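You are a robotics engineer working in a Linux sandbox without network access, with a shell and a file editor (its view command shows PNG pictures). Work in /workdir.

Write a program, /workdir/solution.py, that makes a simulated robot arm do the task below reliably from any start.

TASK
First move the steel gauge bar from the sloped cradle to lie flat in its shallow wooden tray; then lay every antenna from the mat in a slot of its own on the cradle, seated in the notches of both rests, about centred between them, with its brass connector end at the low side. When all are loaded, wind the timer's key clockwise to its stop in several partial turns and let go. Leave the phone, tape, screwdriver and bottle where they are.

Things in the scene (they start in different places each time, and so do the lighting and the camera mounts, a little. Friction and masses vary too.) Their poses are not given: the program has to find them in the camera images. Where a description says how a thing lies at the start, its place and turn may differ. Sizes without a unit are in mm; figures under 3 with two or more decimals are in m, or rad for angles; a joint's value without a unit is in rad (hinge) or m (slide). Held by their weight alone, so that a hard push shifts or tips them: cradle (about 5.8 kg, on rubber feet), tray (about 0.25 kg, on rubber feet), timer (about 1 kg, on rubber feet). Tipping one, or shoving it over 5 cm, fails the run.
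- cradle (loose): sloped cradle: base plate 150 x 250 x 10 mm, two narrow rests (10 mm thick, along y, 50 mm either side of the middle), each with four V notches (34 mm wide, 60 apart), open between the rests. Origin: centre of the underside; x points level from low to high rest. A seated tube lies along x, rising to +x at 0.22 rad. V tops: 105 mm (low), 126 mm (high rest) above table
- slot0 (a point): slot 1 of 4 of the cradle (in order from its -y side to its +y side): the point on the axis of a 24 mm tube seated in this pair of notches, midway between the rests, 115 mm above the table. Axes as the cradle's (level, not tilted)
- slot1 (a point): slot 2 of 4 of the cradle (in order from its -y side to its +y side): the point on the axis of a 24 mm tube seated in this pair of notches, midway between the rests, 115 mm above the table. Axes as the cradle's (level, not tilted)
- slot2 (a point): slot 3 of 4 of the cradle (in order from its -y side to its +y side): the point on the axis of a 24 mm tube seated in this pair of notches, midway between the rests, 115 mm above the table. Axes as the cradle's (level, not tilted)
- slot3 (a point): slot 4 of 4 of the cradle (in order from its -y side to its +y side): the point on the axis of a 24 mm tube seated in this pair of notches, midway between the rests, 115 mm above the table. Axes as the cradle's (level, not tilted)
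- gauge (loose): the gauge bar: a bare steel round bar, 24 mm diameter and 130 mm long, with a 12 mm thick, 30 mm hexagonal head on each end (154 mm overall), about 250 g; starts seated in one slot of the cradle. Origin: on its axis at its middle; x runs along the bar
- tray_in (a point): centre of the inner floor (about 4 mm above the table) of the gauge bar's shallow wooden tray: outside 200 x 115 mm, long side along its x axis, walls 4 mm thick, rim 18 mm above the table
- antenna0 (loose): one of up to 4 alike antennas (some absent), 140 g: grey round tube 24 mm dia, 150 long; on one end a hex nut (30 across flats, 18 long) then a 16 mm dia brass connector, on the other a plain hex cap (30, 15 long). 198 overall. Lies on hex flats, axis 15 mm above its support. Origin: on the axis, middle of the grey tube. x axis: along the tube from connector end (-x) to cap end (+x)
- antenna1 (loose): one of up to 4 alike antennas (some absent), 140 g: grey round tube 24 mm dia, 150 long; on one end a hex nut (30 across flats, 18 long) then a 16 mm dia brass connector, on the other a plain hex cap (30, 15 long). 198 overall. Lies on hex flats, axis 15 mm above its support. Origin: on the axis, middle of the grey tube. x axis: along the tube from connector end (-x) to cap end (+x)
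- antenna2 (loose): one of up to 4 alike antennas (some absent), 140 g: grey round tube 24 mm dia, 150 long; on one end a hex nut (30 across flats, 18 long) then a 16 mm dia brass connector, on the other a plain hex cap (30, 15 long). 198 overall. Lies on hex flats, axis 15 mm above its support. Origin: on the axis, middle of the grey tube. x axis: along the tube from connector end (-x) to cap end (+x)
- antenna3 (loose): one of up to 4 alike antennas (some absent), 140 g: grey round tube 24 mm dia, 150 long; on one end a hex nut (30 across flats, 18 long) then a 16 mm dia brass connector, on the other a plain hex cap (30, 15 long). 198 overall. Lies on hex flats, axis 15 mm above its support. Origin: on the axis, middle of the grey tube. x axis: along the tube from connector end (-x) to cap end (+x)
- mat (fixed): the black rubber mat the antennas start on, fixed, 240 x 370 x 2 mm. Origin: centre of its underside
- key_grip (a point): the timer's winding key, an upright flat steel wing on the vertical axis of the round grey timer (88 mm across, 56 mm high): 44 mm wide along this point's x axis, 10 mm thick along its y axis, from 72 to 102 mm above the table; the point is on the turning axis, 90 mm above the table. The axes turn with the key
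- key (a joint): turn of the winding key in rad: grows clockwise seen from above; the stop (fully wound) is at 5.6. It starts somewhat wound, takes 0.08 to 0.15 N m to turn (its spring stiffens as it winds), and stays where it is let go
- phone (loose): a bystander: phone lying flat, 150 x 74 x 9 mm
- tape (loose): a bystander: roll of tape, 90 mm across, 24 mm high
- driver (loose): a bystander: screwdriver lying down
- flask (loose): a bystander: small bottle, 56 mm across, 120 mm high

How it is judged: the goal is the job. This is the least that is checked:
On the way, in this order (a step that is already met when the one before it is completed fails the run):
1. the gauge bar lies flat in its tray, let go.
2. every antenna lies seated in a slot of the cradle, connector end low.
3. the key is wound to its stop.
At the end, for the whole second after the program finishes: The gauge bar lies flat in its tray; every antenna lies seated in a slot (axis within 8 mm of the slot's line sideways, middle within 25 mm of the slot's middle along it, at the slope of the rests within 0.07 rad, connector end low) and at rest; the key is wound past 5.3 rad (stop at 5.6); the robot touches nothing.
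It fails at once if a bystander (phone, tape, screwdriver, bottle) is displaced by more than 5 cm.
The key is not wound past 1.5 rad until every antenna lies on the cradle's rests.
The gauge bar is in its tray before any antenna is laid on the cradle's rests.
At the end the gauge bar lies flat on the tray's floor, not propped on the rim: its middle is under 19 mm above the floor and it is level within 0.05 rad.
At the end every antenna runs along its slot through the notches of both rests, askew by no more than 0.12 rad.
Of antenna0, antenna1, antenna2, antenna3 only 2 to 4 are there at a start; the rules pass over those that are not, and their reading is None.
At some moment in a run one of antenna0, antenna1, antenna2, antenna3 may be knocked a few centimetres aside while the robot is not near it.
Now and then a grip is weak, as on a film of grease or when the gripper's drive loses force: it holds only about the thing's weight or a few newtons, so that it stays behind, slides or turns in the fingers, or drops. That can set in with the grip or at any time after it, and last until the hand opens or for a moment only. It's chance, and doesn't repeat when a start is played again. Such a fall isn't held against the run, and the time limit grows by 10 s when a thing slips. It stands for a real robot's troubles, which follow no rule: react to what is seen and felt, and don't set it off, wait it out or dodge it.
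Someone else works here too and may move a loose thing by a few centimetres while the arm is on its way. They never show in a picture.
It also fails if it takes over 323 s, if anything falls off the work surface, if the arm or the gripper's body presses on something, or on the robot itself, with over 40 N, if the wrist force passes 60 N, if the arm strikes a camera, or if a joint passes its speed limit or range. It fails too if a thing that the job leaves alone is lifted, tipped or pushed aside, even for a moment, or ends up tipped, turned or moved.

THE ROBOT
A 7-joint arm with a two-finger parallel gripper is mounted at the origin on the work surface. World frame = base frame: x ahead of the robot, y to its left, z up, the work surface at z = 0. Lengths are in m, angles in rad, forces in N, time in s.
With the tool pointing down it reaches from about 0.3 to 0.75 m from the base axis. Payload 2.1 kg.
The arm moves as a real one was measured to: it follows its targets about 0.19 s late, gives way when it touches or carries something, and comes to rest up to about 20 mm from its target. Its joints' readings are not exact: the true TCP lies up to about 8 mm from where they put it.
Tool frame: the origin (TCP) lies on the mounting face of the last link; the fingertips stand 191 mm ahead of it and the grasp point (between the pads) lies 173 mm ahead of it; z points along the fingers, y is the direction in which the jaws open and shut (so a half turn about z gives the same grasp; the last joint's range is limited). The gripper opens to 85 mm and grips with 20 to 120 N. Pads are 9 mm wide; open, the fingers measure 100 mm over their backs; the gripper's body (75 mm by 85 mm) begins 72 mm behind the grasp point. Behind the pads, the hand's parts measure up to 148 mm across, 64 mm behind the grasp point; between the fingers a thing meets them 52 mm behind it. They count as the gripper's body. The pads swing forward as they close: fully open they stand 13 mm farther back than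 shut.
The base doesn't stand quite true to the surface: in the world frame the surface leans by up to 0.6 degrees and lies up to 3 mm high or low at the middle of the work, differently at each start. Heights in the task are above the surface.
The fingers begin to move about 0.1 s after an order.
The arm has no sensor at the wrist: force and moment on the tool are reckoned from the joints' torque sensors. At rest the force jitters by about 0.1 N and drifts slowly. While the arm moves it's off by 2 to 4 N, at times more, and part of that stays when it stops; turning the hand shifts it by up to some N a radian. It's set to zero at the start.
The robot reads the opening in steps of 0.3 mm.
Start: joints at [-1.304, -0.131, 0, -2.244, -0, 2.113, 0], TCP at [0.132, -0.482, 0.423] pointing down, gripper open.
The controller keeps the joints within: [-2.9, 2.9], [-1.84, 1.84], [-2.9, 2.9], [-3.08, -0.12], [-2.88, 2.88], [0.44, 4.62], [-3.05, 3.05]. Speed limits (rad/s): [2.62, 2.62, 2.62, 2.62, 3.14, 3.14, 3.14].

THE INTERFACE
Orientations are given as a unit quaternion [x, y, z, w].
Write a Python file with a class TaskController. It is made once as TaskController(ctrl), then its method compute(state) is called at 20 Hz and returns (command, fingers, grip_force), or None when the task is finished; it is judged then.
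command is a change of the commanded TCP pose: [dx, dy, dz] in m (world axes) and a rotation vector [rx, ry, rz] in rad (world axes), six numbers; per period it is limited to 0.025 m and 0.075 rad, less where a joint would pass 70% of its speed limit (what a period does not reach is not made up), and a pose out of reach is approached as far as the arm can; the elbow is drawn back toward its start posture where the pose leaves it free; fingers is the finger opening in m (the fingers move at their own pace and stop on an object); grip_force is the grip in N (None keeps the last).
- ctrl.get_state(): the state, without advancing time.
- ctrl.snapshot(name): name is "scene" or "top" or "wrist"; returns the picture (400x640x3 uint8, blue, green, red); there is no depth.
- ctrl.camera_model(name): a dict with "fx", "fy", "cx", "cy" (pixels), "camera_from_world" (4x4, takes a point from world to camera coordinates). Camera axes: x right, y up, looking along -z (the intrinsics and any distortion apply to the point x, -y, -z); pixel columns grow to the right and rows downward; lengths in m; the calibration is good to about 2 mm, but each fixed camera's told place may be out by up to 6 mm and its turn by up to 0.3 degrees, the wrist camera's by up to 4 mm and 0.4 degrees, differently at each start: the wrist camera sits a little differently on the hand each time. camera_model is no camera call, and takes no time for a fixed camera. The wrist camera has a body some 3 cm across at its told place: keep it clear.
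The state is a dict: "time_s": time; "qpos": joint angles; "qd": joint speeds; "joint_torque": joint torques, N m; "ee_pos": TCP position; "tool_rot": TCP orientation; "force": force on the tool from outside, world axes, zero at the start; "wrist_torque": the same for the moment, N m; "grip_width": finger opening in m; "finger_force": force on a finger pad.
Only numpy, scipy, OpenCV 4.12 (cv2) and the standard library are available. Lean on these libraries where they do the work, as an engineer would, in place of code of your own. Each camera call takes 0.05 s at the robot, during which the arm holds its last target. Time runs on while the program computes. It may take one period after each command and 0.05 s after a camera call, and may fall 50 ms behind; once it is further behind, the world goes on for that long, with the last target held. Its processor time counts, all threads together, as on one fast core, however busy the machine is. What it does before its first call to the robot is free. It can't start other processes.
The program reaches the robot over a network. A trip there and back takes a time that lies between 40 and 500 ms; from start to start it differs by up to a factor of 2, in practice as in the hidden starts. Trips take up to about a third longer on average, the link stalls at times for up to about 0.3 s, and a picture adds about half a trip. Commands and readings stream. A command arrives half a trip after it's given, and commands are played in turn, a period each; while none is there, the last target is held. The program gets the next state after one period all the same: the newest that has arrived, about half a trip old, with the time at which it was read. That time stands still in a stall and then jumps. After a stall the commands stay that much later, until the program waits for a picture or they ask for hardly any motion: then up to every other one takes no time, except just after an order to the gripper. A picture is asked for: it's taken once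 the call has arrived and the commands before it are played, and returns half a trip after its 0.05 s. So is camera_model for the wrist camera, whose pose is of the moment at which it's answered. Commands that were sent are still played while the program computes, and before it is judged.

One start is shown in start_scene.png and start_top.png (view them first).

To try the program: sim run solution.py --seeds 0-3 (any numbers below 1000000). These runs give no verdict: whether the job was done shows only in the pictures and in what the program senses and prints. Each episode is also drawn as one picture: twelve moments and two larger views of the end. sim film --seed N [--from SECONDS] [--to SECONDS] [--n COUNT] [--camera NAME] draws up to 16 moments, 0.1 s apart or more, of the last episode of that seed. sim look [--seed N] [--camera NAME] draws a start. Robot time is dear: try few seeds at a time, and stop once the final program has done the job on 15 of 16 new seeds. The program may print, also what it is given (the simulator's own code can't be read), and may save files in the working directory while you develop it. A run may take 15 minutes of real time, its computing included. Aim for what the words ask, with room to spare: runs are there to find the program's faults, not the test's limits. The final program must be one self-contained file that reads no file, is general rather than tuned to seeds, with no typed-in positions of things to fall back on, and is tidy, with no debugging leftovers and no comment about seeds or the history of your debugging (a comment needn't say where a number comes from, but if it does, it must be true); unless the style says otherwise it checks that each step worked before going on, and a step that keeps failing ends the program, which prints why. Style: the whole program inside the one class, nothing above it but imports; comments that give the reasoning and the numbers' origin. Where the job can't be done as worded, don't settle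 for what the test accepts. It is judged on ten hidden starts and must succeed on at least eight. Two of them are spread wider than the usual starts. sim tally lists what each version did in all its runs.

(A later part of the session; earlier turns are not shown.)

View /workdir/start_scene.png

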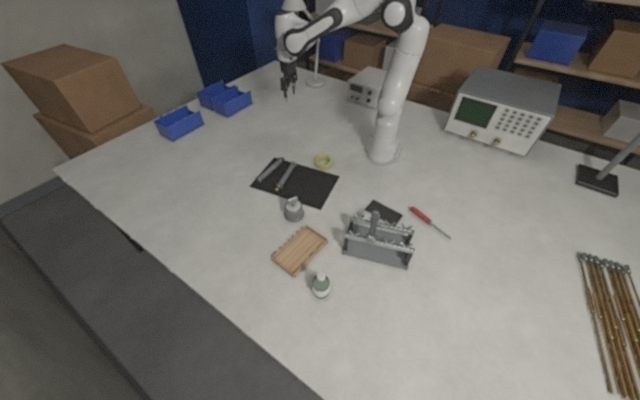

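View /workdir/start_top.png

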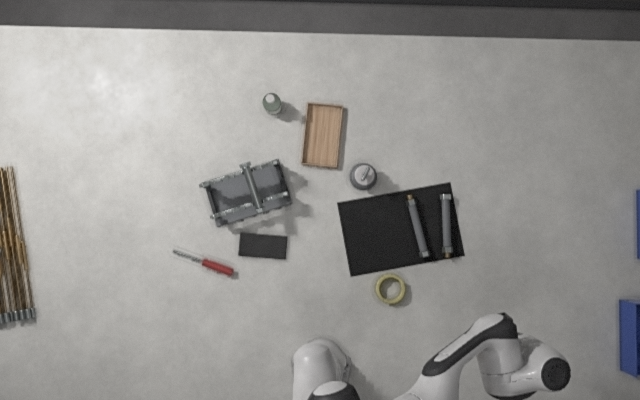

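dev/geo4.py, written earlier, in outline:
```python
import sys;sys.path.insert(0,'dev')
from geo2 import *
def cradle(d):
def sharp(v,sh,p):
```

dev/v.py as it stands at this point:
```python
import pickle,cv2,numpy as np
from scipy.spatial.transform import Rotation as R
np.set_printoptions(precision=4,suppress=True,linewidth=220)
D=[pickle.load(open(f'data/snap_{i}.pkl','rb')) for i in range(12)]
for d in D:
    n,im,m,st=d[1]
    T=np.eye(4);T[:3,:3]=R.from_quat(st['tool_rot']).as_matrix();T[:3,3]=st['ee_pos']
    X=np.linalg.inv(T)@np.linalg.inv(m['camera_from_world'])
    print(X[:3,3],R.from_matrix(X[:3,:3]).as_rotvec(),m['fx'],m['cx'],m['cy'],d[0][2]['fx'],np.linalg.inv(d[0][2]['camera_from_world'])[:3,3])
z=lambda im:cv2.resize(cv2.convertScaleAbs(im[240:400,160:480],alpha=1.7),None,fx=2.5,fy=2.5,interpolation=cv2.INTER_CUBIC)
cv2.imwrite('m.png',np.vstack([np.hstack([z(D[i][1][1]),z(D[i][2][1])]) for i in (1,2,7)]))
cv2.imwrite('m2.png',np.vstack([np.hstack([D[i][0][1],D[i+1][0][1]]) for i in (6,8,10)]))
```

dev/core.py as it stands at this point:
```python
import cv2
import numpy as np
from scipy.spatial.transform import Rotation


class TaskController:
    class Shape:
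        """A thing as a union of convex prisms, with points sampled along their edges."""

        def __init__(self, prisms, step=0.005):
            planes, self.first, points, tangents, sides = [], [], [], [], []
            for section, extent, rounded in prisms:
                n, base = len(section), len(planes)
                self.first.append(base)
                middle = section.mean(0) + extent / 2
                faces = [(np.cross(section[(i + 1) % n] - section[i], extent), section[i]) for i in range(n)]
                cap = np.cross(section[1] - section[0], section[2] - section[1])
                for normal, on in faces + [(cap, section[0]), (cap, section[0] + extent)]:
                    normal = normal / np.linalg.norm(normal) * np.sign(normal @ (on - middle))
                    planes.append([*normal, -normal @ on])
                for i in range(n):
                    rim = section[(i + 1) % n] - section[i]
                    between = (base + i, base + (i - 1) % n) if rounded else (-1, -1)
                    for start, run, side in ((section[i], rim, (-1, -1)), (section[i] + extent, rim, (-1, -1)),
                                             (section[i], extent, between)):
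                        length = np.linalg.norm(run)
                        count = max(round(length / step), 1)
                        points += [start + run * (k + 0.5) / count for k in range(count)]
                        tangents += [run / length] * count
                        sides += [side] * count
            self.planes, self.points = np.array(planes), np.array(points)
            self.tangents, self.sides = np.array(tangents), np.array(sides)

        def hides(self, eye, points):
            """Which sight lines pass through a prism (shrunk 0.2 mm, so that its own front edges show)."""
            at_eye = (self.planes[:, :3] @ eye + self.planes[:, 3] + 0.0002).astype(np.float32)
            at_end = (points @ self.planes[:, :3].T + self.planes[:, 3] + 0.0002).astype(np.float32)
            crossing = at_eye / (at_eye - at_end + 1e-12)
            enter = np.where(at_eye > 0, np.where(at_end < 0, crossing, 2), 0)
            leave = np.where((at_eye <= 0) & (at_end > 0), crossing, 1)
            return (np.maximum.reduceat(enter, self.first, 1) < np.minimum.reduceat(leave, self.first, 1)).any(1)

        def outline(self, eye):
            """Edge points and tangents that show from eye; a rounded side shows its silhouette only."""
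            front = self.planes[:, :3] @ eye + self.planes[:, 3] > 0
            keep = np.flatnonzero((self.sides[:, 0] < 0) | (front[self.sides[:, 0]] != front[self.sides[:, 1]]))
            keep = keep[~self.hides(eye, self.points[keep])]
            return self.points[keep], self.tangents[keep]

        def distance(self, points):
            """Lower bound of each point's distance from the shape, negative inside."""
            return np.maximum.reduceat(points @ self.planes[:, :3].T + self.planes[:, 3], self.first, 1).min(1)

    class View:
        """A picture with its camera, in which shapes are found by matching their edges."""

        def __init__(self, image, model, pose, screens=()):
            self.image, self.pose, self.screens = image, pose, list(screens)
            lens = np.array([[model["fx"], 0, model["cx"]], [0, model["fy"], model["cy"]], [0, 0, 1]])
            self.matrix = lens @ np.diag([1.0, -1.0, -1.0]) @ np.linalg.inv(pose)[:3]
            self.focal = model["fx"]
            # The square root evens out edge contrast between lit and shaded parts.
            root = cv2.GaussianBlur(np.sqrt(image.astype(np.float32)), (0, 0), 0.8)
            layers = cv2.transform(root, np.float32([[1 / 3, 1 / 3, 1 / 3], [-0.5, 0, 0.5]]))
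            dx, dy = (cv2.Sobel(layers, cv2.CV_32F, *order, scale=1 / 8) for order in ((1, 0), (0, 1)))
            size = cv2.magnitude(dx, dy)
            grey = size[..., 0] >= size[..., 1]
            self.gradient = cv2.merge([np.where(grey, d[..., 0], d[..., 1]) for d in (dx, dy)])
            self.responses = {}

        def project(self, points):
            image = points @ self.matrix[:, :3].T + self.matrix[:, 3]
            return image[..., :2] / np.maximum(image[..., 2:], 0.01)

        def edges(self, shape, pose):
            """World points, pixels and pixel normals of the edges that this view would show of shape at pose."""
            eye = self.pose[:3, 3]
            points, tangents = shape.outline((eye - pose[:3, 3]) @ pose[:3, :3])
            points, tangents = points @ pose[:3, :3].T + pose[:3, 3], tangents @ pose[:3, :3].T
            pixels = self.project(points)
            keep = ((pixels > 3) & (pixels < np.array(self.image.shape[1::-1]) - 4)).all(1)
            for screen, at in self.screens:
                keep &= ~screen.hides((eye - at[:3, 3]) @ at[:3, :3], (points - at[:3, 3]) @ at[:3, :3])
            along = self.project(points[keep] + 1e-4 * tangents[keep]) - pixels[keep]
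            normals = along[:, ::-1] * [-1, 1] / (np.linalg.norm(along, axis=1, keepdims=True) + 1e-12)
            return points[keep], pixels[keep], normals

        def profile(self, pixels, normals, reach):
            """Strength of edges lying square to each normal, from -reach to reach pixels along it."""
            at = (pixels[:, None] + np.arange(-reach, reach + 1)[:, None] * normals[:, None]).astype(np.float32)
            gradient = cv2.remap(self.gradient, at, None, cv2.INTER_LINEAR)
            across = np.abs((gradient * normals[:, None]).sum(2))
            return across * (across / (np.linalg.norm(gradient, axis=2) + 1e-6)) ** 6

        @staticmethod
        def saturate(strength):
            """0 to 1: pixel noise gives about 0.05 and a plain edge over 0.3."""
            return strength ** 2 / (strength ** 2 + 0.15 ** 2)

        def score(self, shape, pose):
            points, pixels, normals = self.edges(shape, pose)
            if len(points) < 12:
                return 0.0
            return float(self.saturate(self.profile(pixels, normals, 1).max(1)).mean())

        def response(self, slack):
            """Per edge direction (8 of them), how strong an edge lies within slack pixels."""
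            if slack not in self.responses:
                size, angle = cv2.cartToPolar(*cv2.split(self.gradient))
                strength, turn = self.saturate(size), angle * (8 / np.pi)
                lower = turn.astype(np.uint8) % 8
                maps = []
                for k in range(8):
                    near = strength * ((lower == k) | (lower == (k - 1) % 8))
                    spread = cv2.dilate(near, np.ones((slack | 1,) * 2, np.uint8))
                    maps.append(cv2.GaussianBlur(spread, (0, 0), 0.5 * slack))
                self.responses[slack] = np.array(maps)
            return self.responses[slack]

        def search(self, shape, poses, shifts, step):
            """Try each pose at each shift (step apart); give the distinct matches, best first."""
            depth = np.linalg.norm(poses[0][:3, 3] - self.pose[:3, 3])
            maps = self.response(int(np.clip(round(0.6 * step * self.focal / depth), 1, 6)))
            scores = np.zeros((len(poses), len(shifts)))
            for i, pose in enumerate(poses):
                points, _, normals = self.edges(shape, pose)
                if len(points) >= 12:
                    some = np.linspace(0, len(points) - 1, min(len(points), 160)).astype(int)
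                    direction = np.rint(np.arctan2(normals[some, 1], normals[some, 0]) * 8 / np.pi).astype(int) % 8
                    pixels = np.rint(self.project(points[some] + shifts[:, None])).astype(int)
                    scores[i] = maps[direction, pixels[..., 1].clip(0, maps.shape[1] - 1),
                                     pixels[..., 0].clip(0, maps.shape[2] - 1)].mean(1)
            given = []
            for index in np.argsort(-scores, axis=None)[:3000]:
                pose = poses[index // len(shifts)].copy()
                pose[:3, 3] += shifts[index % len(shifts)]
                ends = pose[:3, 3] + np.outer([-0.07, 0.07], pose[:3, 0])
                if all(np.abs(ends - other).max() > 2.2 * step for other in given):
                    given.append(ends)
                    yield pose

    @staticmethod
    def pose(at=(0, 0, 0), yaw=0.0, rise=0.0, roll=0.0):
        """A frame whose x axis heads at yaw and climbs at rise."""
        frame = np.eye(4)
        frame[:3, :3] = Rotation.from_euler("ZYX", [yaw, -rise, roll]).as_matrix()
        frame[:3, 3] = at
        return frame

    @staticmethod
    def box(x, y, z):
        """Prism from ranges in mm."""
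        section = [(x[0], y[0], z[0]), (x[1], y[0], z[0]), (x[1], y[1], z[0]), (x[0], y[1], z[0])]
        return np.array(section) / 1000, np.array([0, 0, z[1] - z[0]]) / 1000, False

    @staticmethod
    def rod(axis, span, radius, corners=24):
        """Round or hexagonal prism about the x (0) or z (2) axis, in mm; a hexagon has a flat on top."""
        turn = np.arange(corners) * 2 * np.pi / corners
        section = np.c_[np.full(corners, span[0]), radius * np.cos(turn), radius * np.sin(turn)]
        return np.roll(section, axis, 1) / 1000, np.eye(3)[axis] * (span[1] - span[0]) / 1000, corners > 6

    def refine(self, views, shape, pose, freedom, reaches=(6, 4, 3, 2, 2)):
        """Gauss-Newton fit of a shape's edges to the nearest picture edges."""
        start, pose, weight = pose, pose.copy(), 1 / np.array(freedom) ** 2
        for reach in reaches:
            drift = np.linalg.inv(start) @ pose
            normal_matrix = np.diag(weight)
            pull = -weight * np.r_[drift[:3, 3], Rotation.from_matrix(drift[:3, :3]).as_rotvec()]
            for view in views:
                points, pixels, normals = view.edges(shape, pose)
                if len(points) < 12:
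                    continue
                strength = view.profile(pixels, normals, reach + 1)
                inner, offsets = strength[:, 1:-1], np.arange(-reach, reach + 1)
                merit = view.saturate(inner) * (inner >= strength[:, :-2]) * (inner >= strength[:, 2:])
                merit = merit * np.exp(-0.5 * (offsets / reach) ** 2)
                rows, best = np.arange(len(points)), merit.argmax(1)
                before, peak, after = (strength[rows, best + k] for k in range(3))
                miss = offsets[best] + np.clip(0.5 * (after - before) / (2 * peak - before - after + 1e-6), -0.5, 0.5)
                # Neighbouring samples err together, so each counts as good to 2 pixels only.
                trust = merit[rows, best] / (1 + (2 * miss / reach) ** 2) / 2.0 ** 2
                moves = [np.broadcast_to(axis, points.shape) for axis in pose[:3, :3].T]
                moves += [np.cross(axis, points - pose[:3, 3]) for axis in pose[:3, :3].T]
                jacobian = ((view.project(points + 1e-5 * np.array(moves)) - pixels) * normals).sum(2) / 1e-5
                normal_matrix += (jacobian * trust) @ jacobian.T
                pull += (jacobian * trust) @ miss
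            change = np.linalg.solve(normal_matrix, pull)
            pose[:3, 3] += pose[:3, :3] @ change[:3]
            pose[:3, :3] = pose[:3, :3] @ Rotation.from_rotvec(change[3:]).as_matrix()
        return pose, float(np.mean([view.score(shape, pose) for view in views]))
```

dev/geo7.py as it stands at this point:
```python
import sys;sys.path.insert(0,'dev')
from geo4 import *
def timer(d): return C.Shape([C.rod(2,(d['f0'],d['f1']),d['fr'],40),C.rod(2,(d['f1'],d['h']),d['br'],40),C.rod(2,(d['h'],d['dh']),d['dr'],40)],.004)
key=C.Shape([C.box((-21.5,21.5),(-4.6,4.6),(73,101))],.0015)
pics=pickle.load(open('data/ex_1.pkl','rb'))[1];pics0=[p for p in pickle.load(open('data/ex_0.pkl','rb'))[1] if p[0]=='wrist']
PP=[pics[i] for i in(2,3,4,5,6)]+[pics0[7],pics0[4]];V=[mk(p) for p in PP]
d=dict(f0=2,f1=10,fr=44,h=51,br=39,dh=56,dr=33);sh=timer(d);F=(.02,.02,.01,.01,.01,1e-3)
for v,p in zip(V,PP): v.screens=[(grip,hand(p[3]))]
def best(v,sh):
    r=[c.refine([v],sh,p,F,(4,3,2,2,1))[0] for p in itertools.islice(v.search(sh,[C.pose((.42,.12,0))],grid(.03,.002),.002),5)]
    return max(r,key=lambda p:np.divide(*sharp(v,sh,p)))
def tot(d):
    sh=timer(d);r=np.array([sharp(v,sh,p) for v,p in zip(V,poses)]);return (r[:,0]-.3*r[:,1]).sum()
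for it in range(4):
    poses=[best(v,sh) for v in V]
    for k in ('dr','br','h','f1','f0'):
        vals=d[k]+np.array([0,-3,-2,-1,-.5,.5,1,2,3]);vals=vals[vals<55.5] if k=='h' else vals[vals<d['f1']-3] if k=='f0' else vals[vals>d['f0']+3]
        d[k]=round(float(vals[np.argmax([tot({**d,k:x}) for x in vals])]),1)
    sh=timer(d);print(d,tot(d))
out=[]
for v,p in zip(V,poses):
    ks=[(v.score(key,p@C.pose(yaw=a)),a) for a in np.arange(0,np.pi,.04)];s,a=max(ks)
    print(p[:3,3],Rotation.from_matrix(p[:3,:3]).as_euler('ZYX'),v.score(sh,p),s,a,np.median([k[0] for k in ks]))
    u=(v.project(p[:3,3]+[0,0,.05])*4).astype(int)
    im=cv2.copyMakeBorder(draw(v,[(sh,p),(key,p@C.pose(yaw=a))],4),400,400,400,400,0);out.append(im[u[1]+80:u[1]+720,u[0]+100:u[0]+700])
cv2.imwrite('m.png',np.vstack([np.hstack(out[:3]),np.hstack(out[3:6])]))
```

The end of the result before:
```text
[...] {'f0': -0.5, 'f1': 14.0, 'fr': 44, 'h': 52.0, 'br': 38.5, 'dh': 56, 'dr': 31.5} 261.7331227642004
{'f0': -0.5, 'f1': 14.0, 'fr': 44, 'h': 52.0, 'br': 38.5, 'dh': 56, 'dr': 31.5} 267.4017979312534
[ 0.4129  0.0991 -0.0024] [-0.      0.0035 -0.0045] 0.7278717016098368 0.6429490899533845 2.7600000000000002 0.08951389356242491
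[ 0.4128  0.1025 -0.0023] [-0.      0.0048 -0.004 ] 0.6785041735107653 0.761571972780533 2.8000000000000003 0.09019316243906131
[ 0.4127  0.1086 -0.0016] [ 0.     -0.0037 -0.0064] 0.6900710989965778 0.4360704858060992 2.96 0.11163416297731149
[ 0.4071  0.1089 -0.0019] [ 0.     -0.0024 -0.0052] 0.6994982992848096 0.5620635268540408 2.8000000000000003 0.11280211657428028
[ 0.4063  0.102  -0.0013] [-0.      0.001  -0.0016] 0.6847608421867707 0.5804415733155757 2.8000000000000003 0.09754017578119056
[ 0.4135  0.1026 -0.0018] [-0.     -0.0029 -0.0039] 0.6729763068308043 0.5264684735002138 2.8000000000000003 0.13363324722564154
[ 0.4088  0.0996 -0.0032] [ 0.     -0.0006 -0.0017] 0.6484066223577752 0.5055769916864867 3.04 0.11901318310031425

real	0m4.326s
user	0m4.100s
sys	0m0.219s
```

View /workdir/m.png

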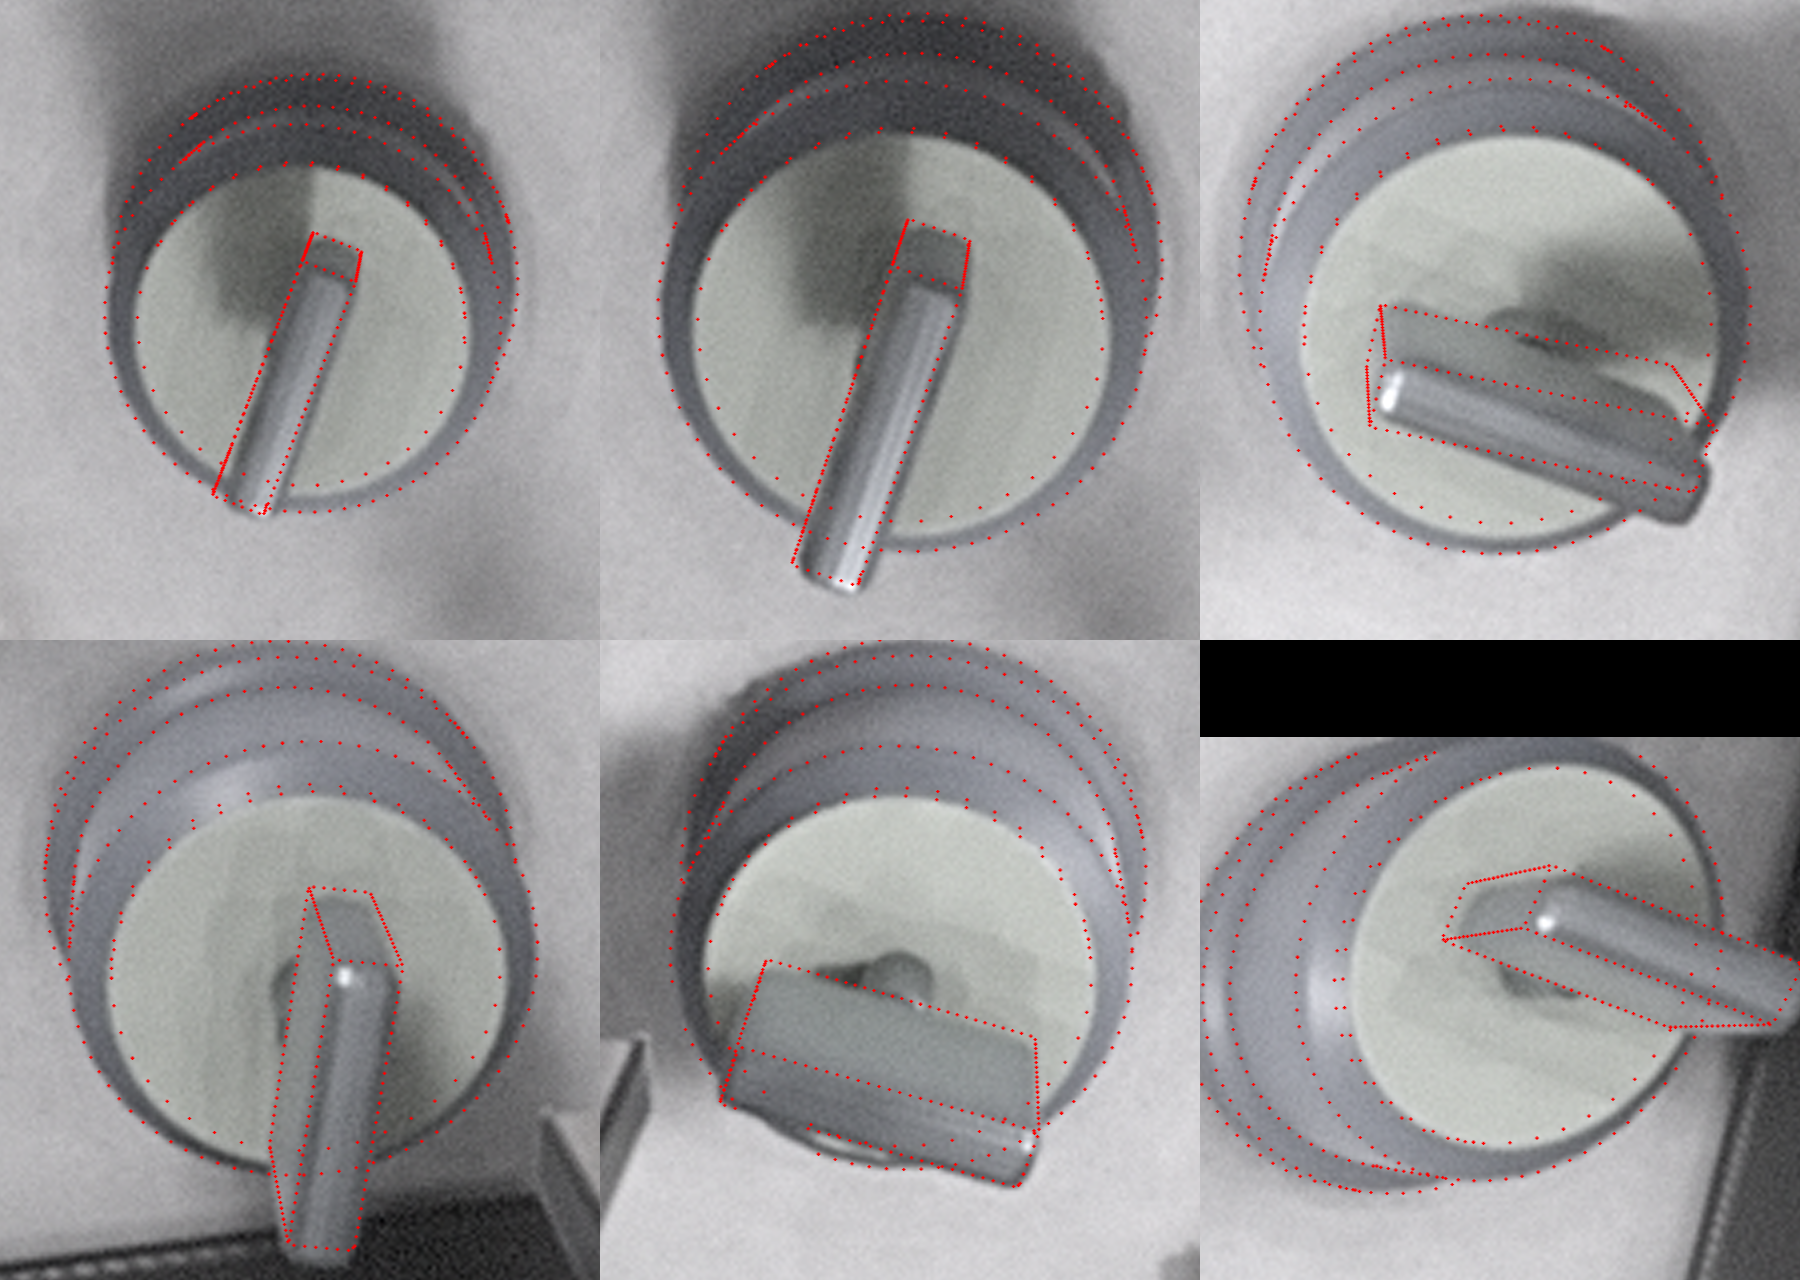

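```bash
cd /workdir; export OPENBLAS_NUM_THREADS=1; python3 - <<'E'
s=open('dev/core.py').read()
s=s.replace('''                    between = (base + i, base + (i - 1) % n) if rounded else (-1, -1)
                    for start, run, side in ((section[i], rim, (-1, -1)), (section[i] + extent, rim, (-1, -1)),
                                             (section[i], extent, between)):
''','''                    for start, run, other, soft in ((section[i], rim, n, rounded > 1),
                                                    (section[i] + extent, rim, n + 1, rounded > 1),
                                                    (section[i], extent, (i - 1) % n, rounded > 0)):
                        side = (base + i, base + other) if soft else (-1, -1)
''')
open('dev/core.py','w').write(s)
E
cat > dev/geo7.py <<'E'
import sys;sys.path.insert(0,'dev')
from geo4 import *
soft=lambda p:(p[0],p[1],2)
def timer(d): return C.Shape([soft(p) for p in [C.rod(2,(d['f0'],d['f1']),d['fr'],40),C.rod(2,(d['f1']+2,d['h']),d['br'],40),C.rod(2,(d['dh']-1,d['dh']),d['dr'],40),C.box((-d['kx'],d['kx']),(-d['ky'],d['ky']),(73,101))]],.002)
pics=pickle.load(open('data/ex_1.pkl','rb'))[1];pics0=[p for p in pickle.load(open('data/ex_0.pkl','rb'))[1] if p[0]=='wrist']
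PP=[pics[i] for i in(2,3,4,5,6)]+[pics0[7],pics0[4]]
def mk2(p):
    H=hand(p[3]);return C.View(p[1],p[2],H@C.pose((-.0009,.0028,-.0015))@np.linalg.inv(H)@np.linalg.inv(p[2]['camera_from_world']),[(grip,H)])
V=[mk2(p) for p in PP]
d=dict(f0=2,f1=10,fr=44,h=52,br=38.5,dh=58,dr=32,kx=21.3,ky=4.5);sh=timer(d);F=(.02,.02,.01,.01,.01,.3)
def best(v,sh):
    r=[c.refine([v],sh,p,F,(4,3,2,2,1))[0] for p in itertools.islice(v.search(sh,[C.pose((.41,.105,0),a) for a in np.arange(0,3.14,.15)],grid(.03,.003),.003),5)]
    return max(r,key=lambda p:np.divide(*sharp(v,sh,p)))
def tot(d):
    sh=timer(d);r=np.array([sharp(v,sh,p) for v,p in zip(V,poses)]);return (r[:,0]-.3*r[:,1]).sum()
for it in range(5):
    poses=[best(v,sh) for v in V]
    for k in ('dr','dh','br','h','f1','f0','kx','ky'):
        vals=d[k]+np.array([0,-3,-2,-1,-.5,-.25,.25,.5,1,2,3]);vals=vals[vals<55.5] if k=='h' else vals[vals<d['f1']-3] if k=='f0' else vals[vals>d['f0']+3] if k=='f1' else vals
        d[k]=round(float(vals[np.argmax([tot({**d,k:x}) for x in vals])]),2)
    sh=timer(d);print(d,tot(d))
out=[]
for v,p in zip(V,poses):
    print(p[:3,3]+.09*p[:3,2],Rotation.from_matrix(p[:3,:3]).as_euler('ZYX'),v.score(sh,p))
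    u=(v.project(p[:3,3]+[0,0,.05])*4).astype(int)
    im=cv2.copyMakeBorder(draw(v,[(sh,p)],4),400,400,400,400,0);out.append(im[u[1]+80:u[1]+720,u[0]+100:u[0]+700])
cv2.imwrite('m.png',np.vstack([np.hstack(out[:3]),np.hstack(out[3:6])]))
ant=C.Shape([C.rod(0,(-75,75),12),C.rod(0,(-93,-75),HEX,6),C.rod(0,(75,90),HEX,6),C.rod(0,(-108,-93),8)],.003)
tray=C.Shape([C.box((-100,100),(-57.5,57.5),(0,4))]+[C.box((-100,100),(s*53.5,s*57.5),(4,18)) for s in(-1,1)]+[C.box((s*96,s*100),(-53.5,53.5),(4,18)) for s in(-1,1)],.004)
out=[]
for i in (2,3):
    v=mk2(pics0[i]);items=[]
    for sh,ps,r in((ant,[C.pose((.56,-.15,.017),a+f) for a in np.arange(-.7,-.1,.04) for f in(0,np.pi)],.04),(tray,[C.pose((.57,0,0),a) for a in np.arange(-.2,.2,.04)],.05)):
        res=[c.refine([v],sh,p,(.02,.02,.01,.015,.015,.3)) for p in itertools.islice(v.search(sh,ps,grid(r,.004),.004),4)]
        for p,s in res:print(p[:3,3],Rotation.from_matrix(p[:3,:3]).as_euler('ZYX'),s)
        items.append((sh,max(res,key=lambda r:r[1])[0]))
    out.append(draw(v,items,2.4,1.2))
cv2.imwrite('m2.png',np.vstack(out))
E
time python3 dev/geo7.py
```

View /workdir/m.png

View /workdir/m2.png

```text
{'f0': -1.0, 'f1': 13.0, 'fr': 44, 'h': 51.0, 'br': 38.25, 'dh': 58.5, 'dr': 32.0, 'kx': 21.55, 'ky': 4.25} 837.6825935753641
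{'f0': -4.0, 'f1': 15.0, 'fr': 44, 'h': 50.5, 'br': 38.5, 'dh': 58.5, 'dr': 32.0, 'kx': 21.8, 'ky': 4.25} 886.8721702982742
{'f0': -3.75, 'f1': 15.25, 'fr': 44, 'h': 49.5, 'br': 38.75, 'dh': 58.5, 'dr': 32.0, 'kx': 21.8, 'ky': 4.25} 891.529889904991
{'f0': -4.0, 'f1': 15.25, 'fr': 44, 'h': 49.5, 'br': 38.75, 'dh': 58.5, 'dr': 32.0, 'kx': 21.8, 'ky': 4.25} 890.1058788361012
{'f0': -4.25, 'f1': 15.0, 'fr': 44, 'h': 49.5, 'br': 38.75, 'dh': 58.5, 'dr': 32.0, 'kx': 21.8, 'ky': 4.25} 889.4055929689721
[0.4129 0.1026 0.0864] [ 2.777  -0.0013  0.009 ] 0.7695670379411371
[0.4128 0.1061 0.0873] [ 2.7792 -0.0022  0.0091] 0.7762042911377
[0.4096 0.1096 0.0875] [2.7916 0.0098 0.0179] 0.7735168959553437
[0.4067 0.1072 0.0875] [2.7948 0.0079 0.0144] 0.8183463305010106
[0.4092 0.1028 0.088 ] [2.792  0.0023 0.0048] 0.7831192347209235
[0.4093 0.1029 0.0867] [2.7773 0.0112 0.0116] 0.8238392793523738
[0.4087 0.1056 0.0839] [2.7394 0.0059 0.0199] 0.7639994203688278
[ 0.5858 -0.1818  0.0208] [ 2.6967 -0.008  -0.0022] 0.5960881384787021
[ 0.5905 -0.186   0.0203] [ 2.607  -0.0008  0.0004] 0.5220203482950996
[ 0.5957 -0.186   0.0198] [ 2.7139 -0.007  -0.0001] 0.5805789351140035
[ 0.589  -0.19    0.0164] [2.7544 0.0032 0.003 ] 0.4837406169495723
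[ 0.575  -0.0425  0.0011] [ 0.0183  0.0061 -0.0057] 0.7785727567973466
[ 0.5721 -0.0461  0.0048] [-0.0416 -0.0147  0.0011] 0.7620977922104237
[ 0.5748 -0.0432  0.0028] [ 0.0251  0.004  -0.0023] 0.7862811096403062
[ 0.5741 -0.033   0.0053] [0.0248 0.0055 0.0155] 0.6618877301488731
[ 0.5975 -0.1842  0.0264] [ 2.7175 -0.003  -0.0008] 0.7060160500011364
[ 0.5909 -0.1892  0.019 ] [ 2.7977  0.0009 -0.0005] 0.613864597865595
[ 0.5994 -0.1862  0.0159] [ 2.6451 -0.0028 -0.0014] 0.6380565006018676
[ 0.597  -0.1884  0.0126] [ 2.8748 -0.0002 -0.0004] 0.5596502793705593
[ 0.5796 -0.0413  0.0022] [ 0.0217 -0.0106 -0.0032] 0.8416141741224173
[ 0.581  -0.0385 -0.0032] [-0.015  -0.0082  0.005 ] 0.8070089967742827
[ 0.5806 -0.0354 -0.0001] [ 0.0595 -0.0109  0.    ] 0.7608542996079272
[ 0.5551 -0.0417  0.0025] [0.0218 0.0016 0.0034] 0.6937265682368963

real	0m12.171s
user	0m11.935s
sys	0m0.247s
```

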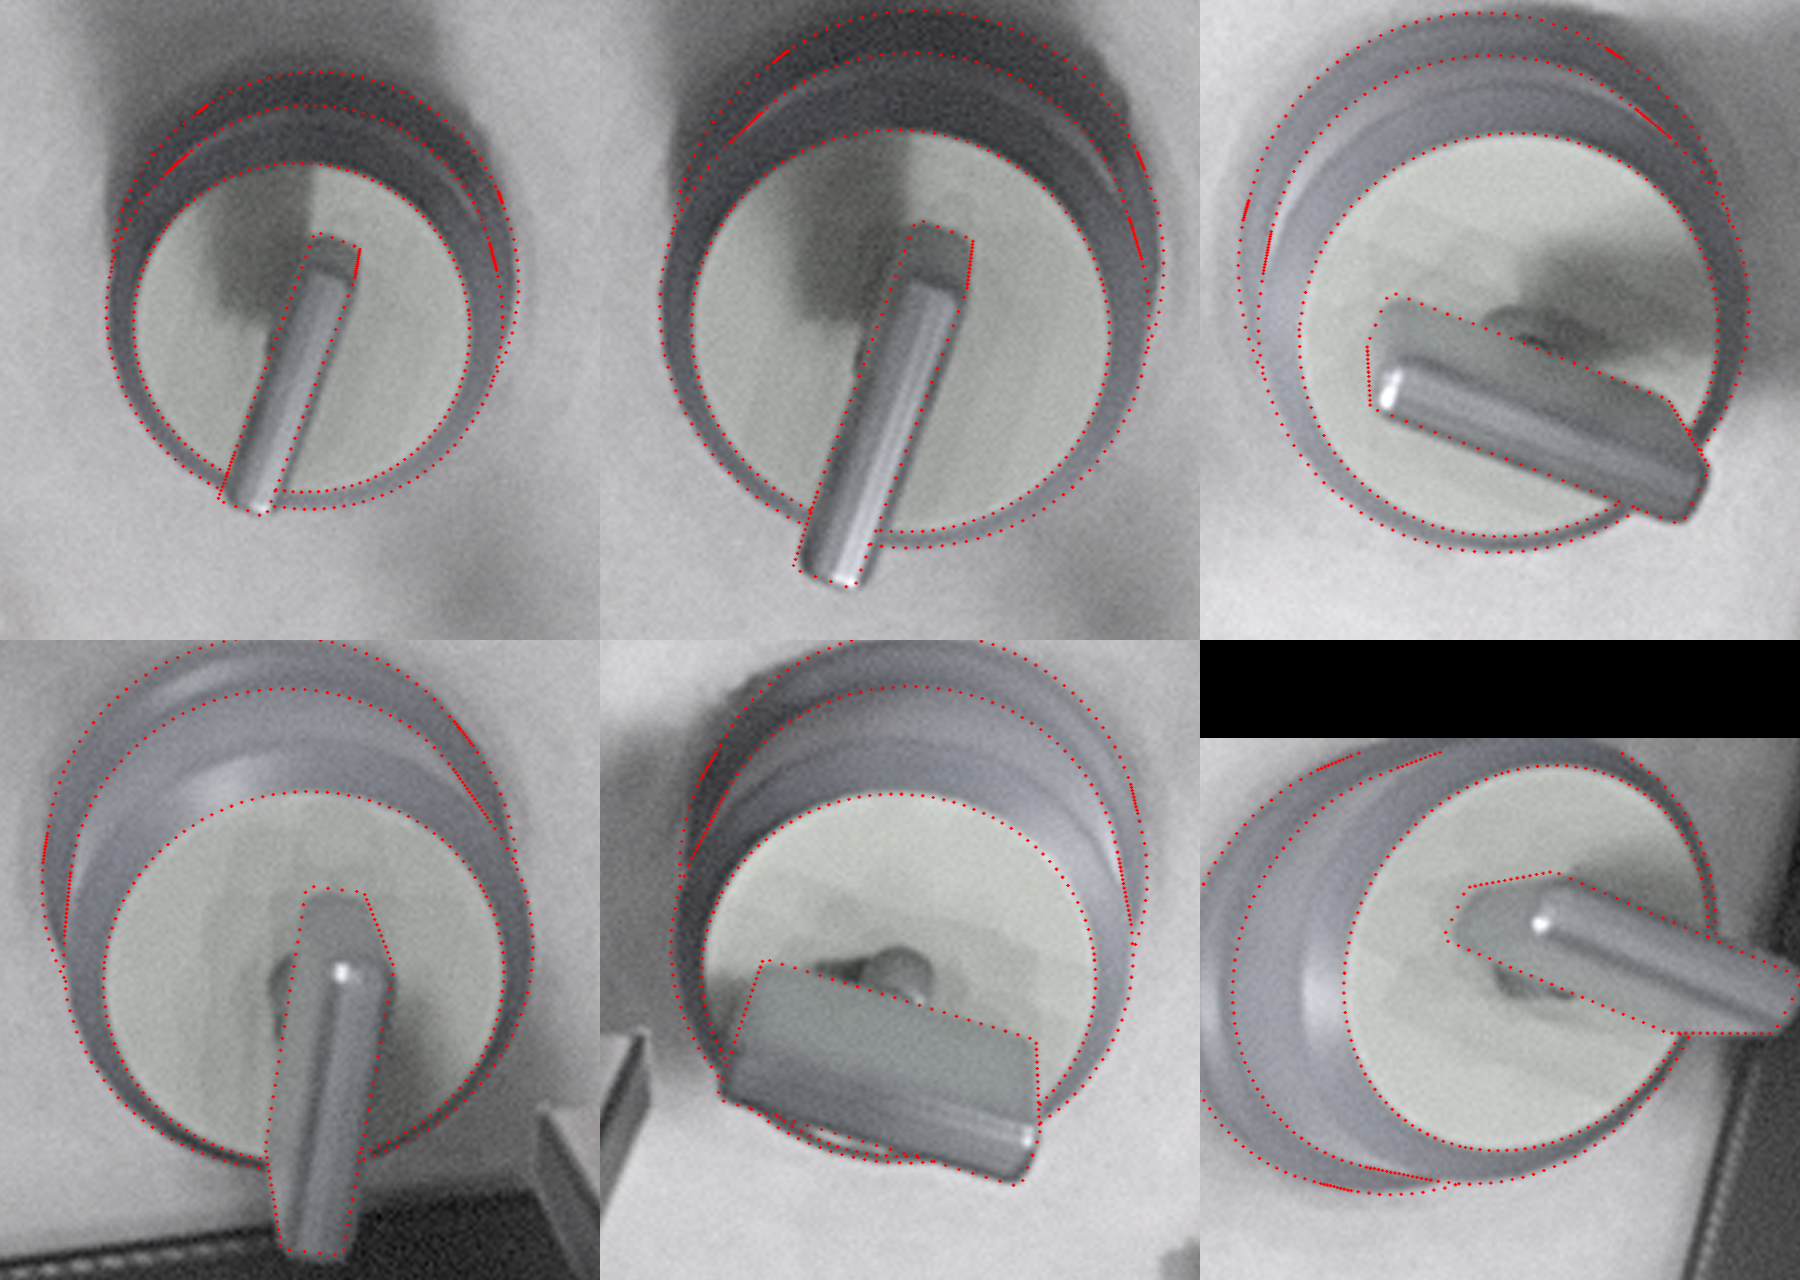

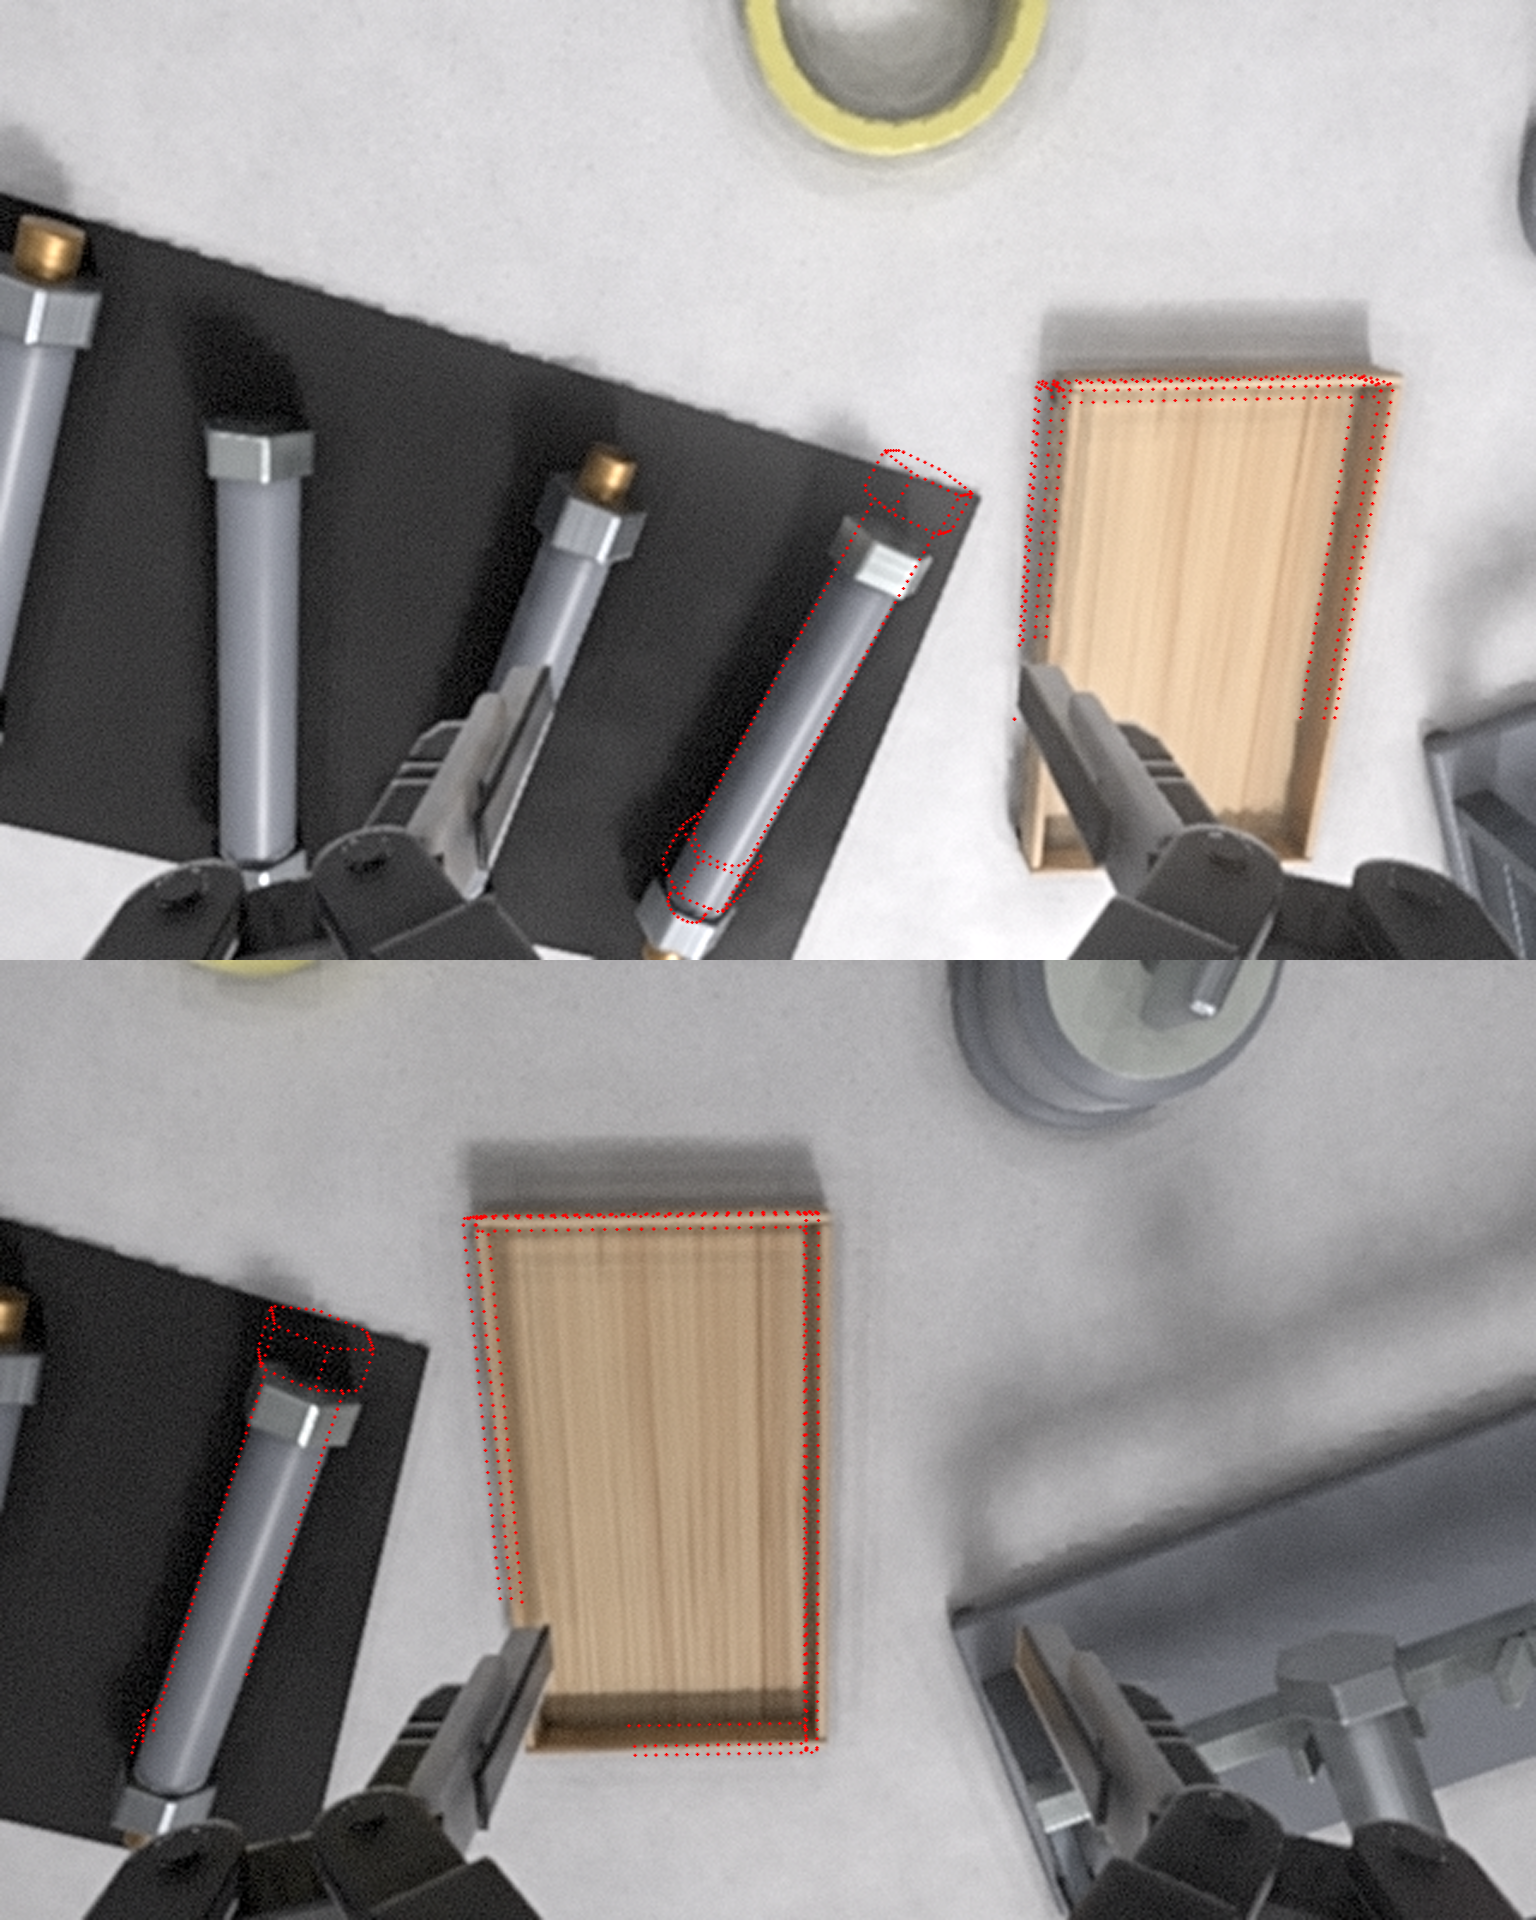

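```bash
cd /workdir; cat > dev/v.py <<'E'
import pickle,cv2,numpy as np
np.set_printoptions(precision=2,suppress=True,linewidth=220)
out=[]
for i in range(12):
    im=pickle.load(open(f'data/snap_{i}.pkl','rb'))[0][1]
    f=cv2.GaussianBlur(im.astype(np.float32),(0,0),.8)
    s=cv2.resize(f,None,fx=.25,fy=.25,interpolation=cv2.INTER_AREA)
    s=cv2.morphologyEx(cv2.morphologyEx(s,cv2.MORPH_OPEN,np.ones((3,3))),cv2.MORPH_CLOSE,np.ones((31,31)))
    r=f/cv2.resize(cv2.blur(s,(9,9)),(640,400))
    b,g,rr=cv2.split(r);L=r.mean(2);warm=(rr-b)/(rr+b);green=(g-(rr+b)/2)/L
    vis=np.zeros((400,640,3),np.uint8)+255
    vis[L<.85]=(220,220,220);vis[L<.72]=(150,150,150);vis[L<.42]=(80,80,80);vis[L<.3]=0
    vis[(green>.05)&(L>.25)]=(0,200,0);vis[(warm>.1)&(L>.3)]=(0,140,255);vis[(warm>.1)&(g>.93*rr)&(L>.3)]=(0,255,255);vis[(warm>.1)&(g<.62*rr)&(L>.3)]=(0,0,255)
    out.append(cv2.resize(vis[70:330,150:550],None,fx=1.5,fy=1.5,interpolation=0))
cv2.imwrite('m.png',np.vstack([np.hstack(out[i:i+3]) for i in(0,3,6,9)]))
E
python3 dev/v.py
```

View /workdir/m.png

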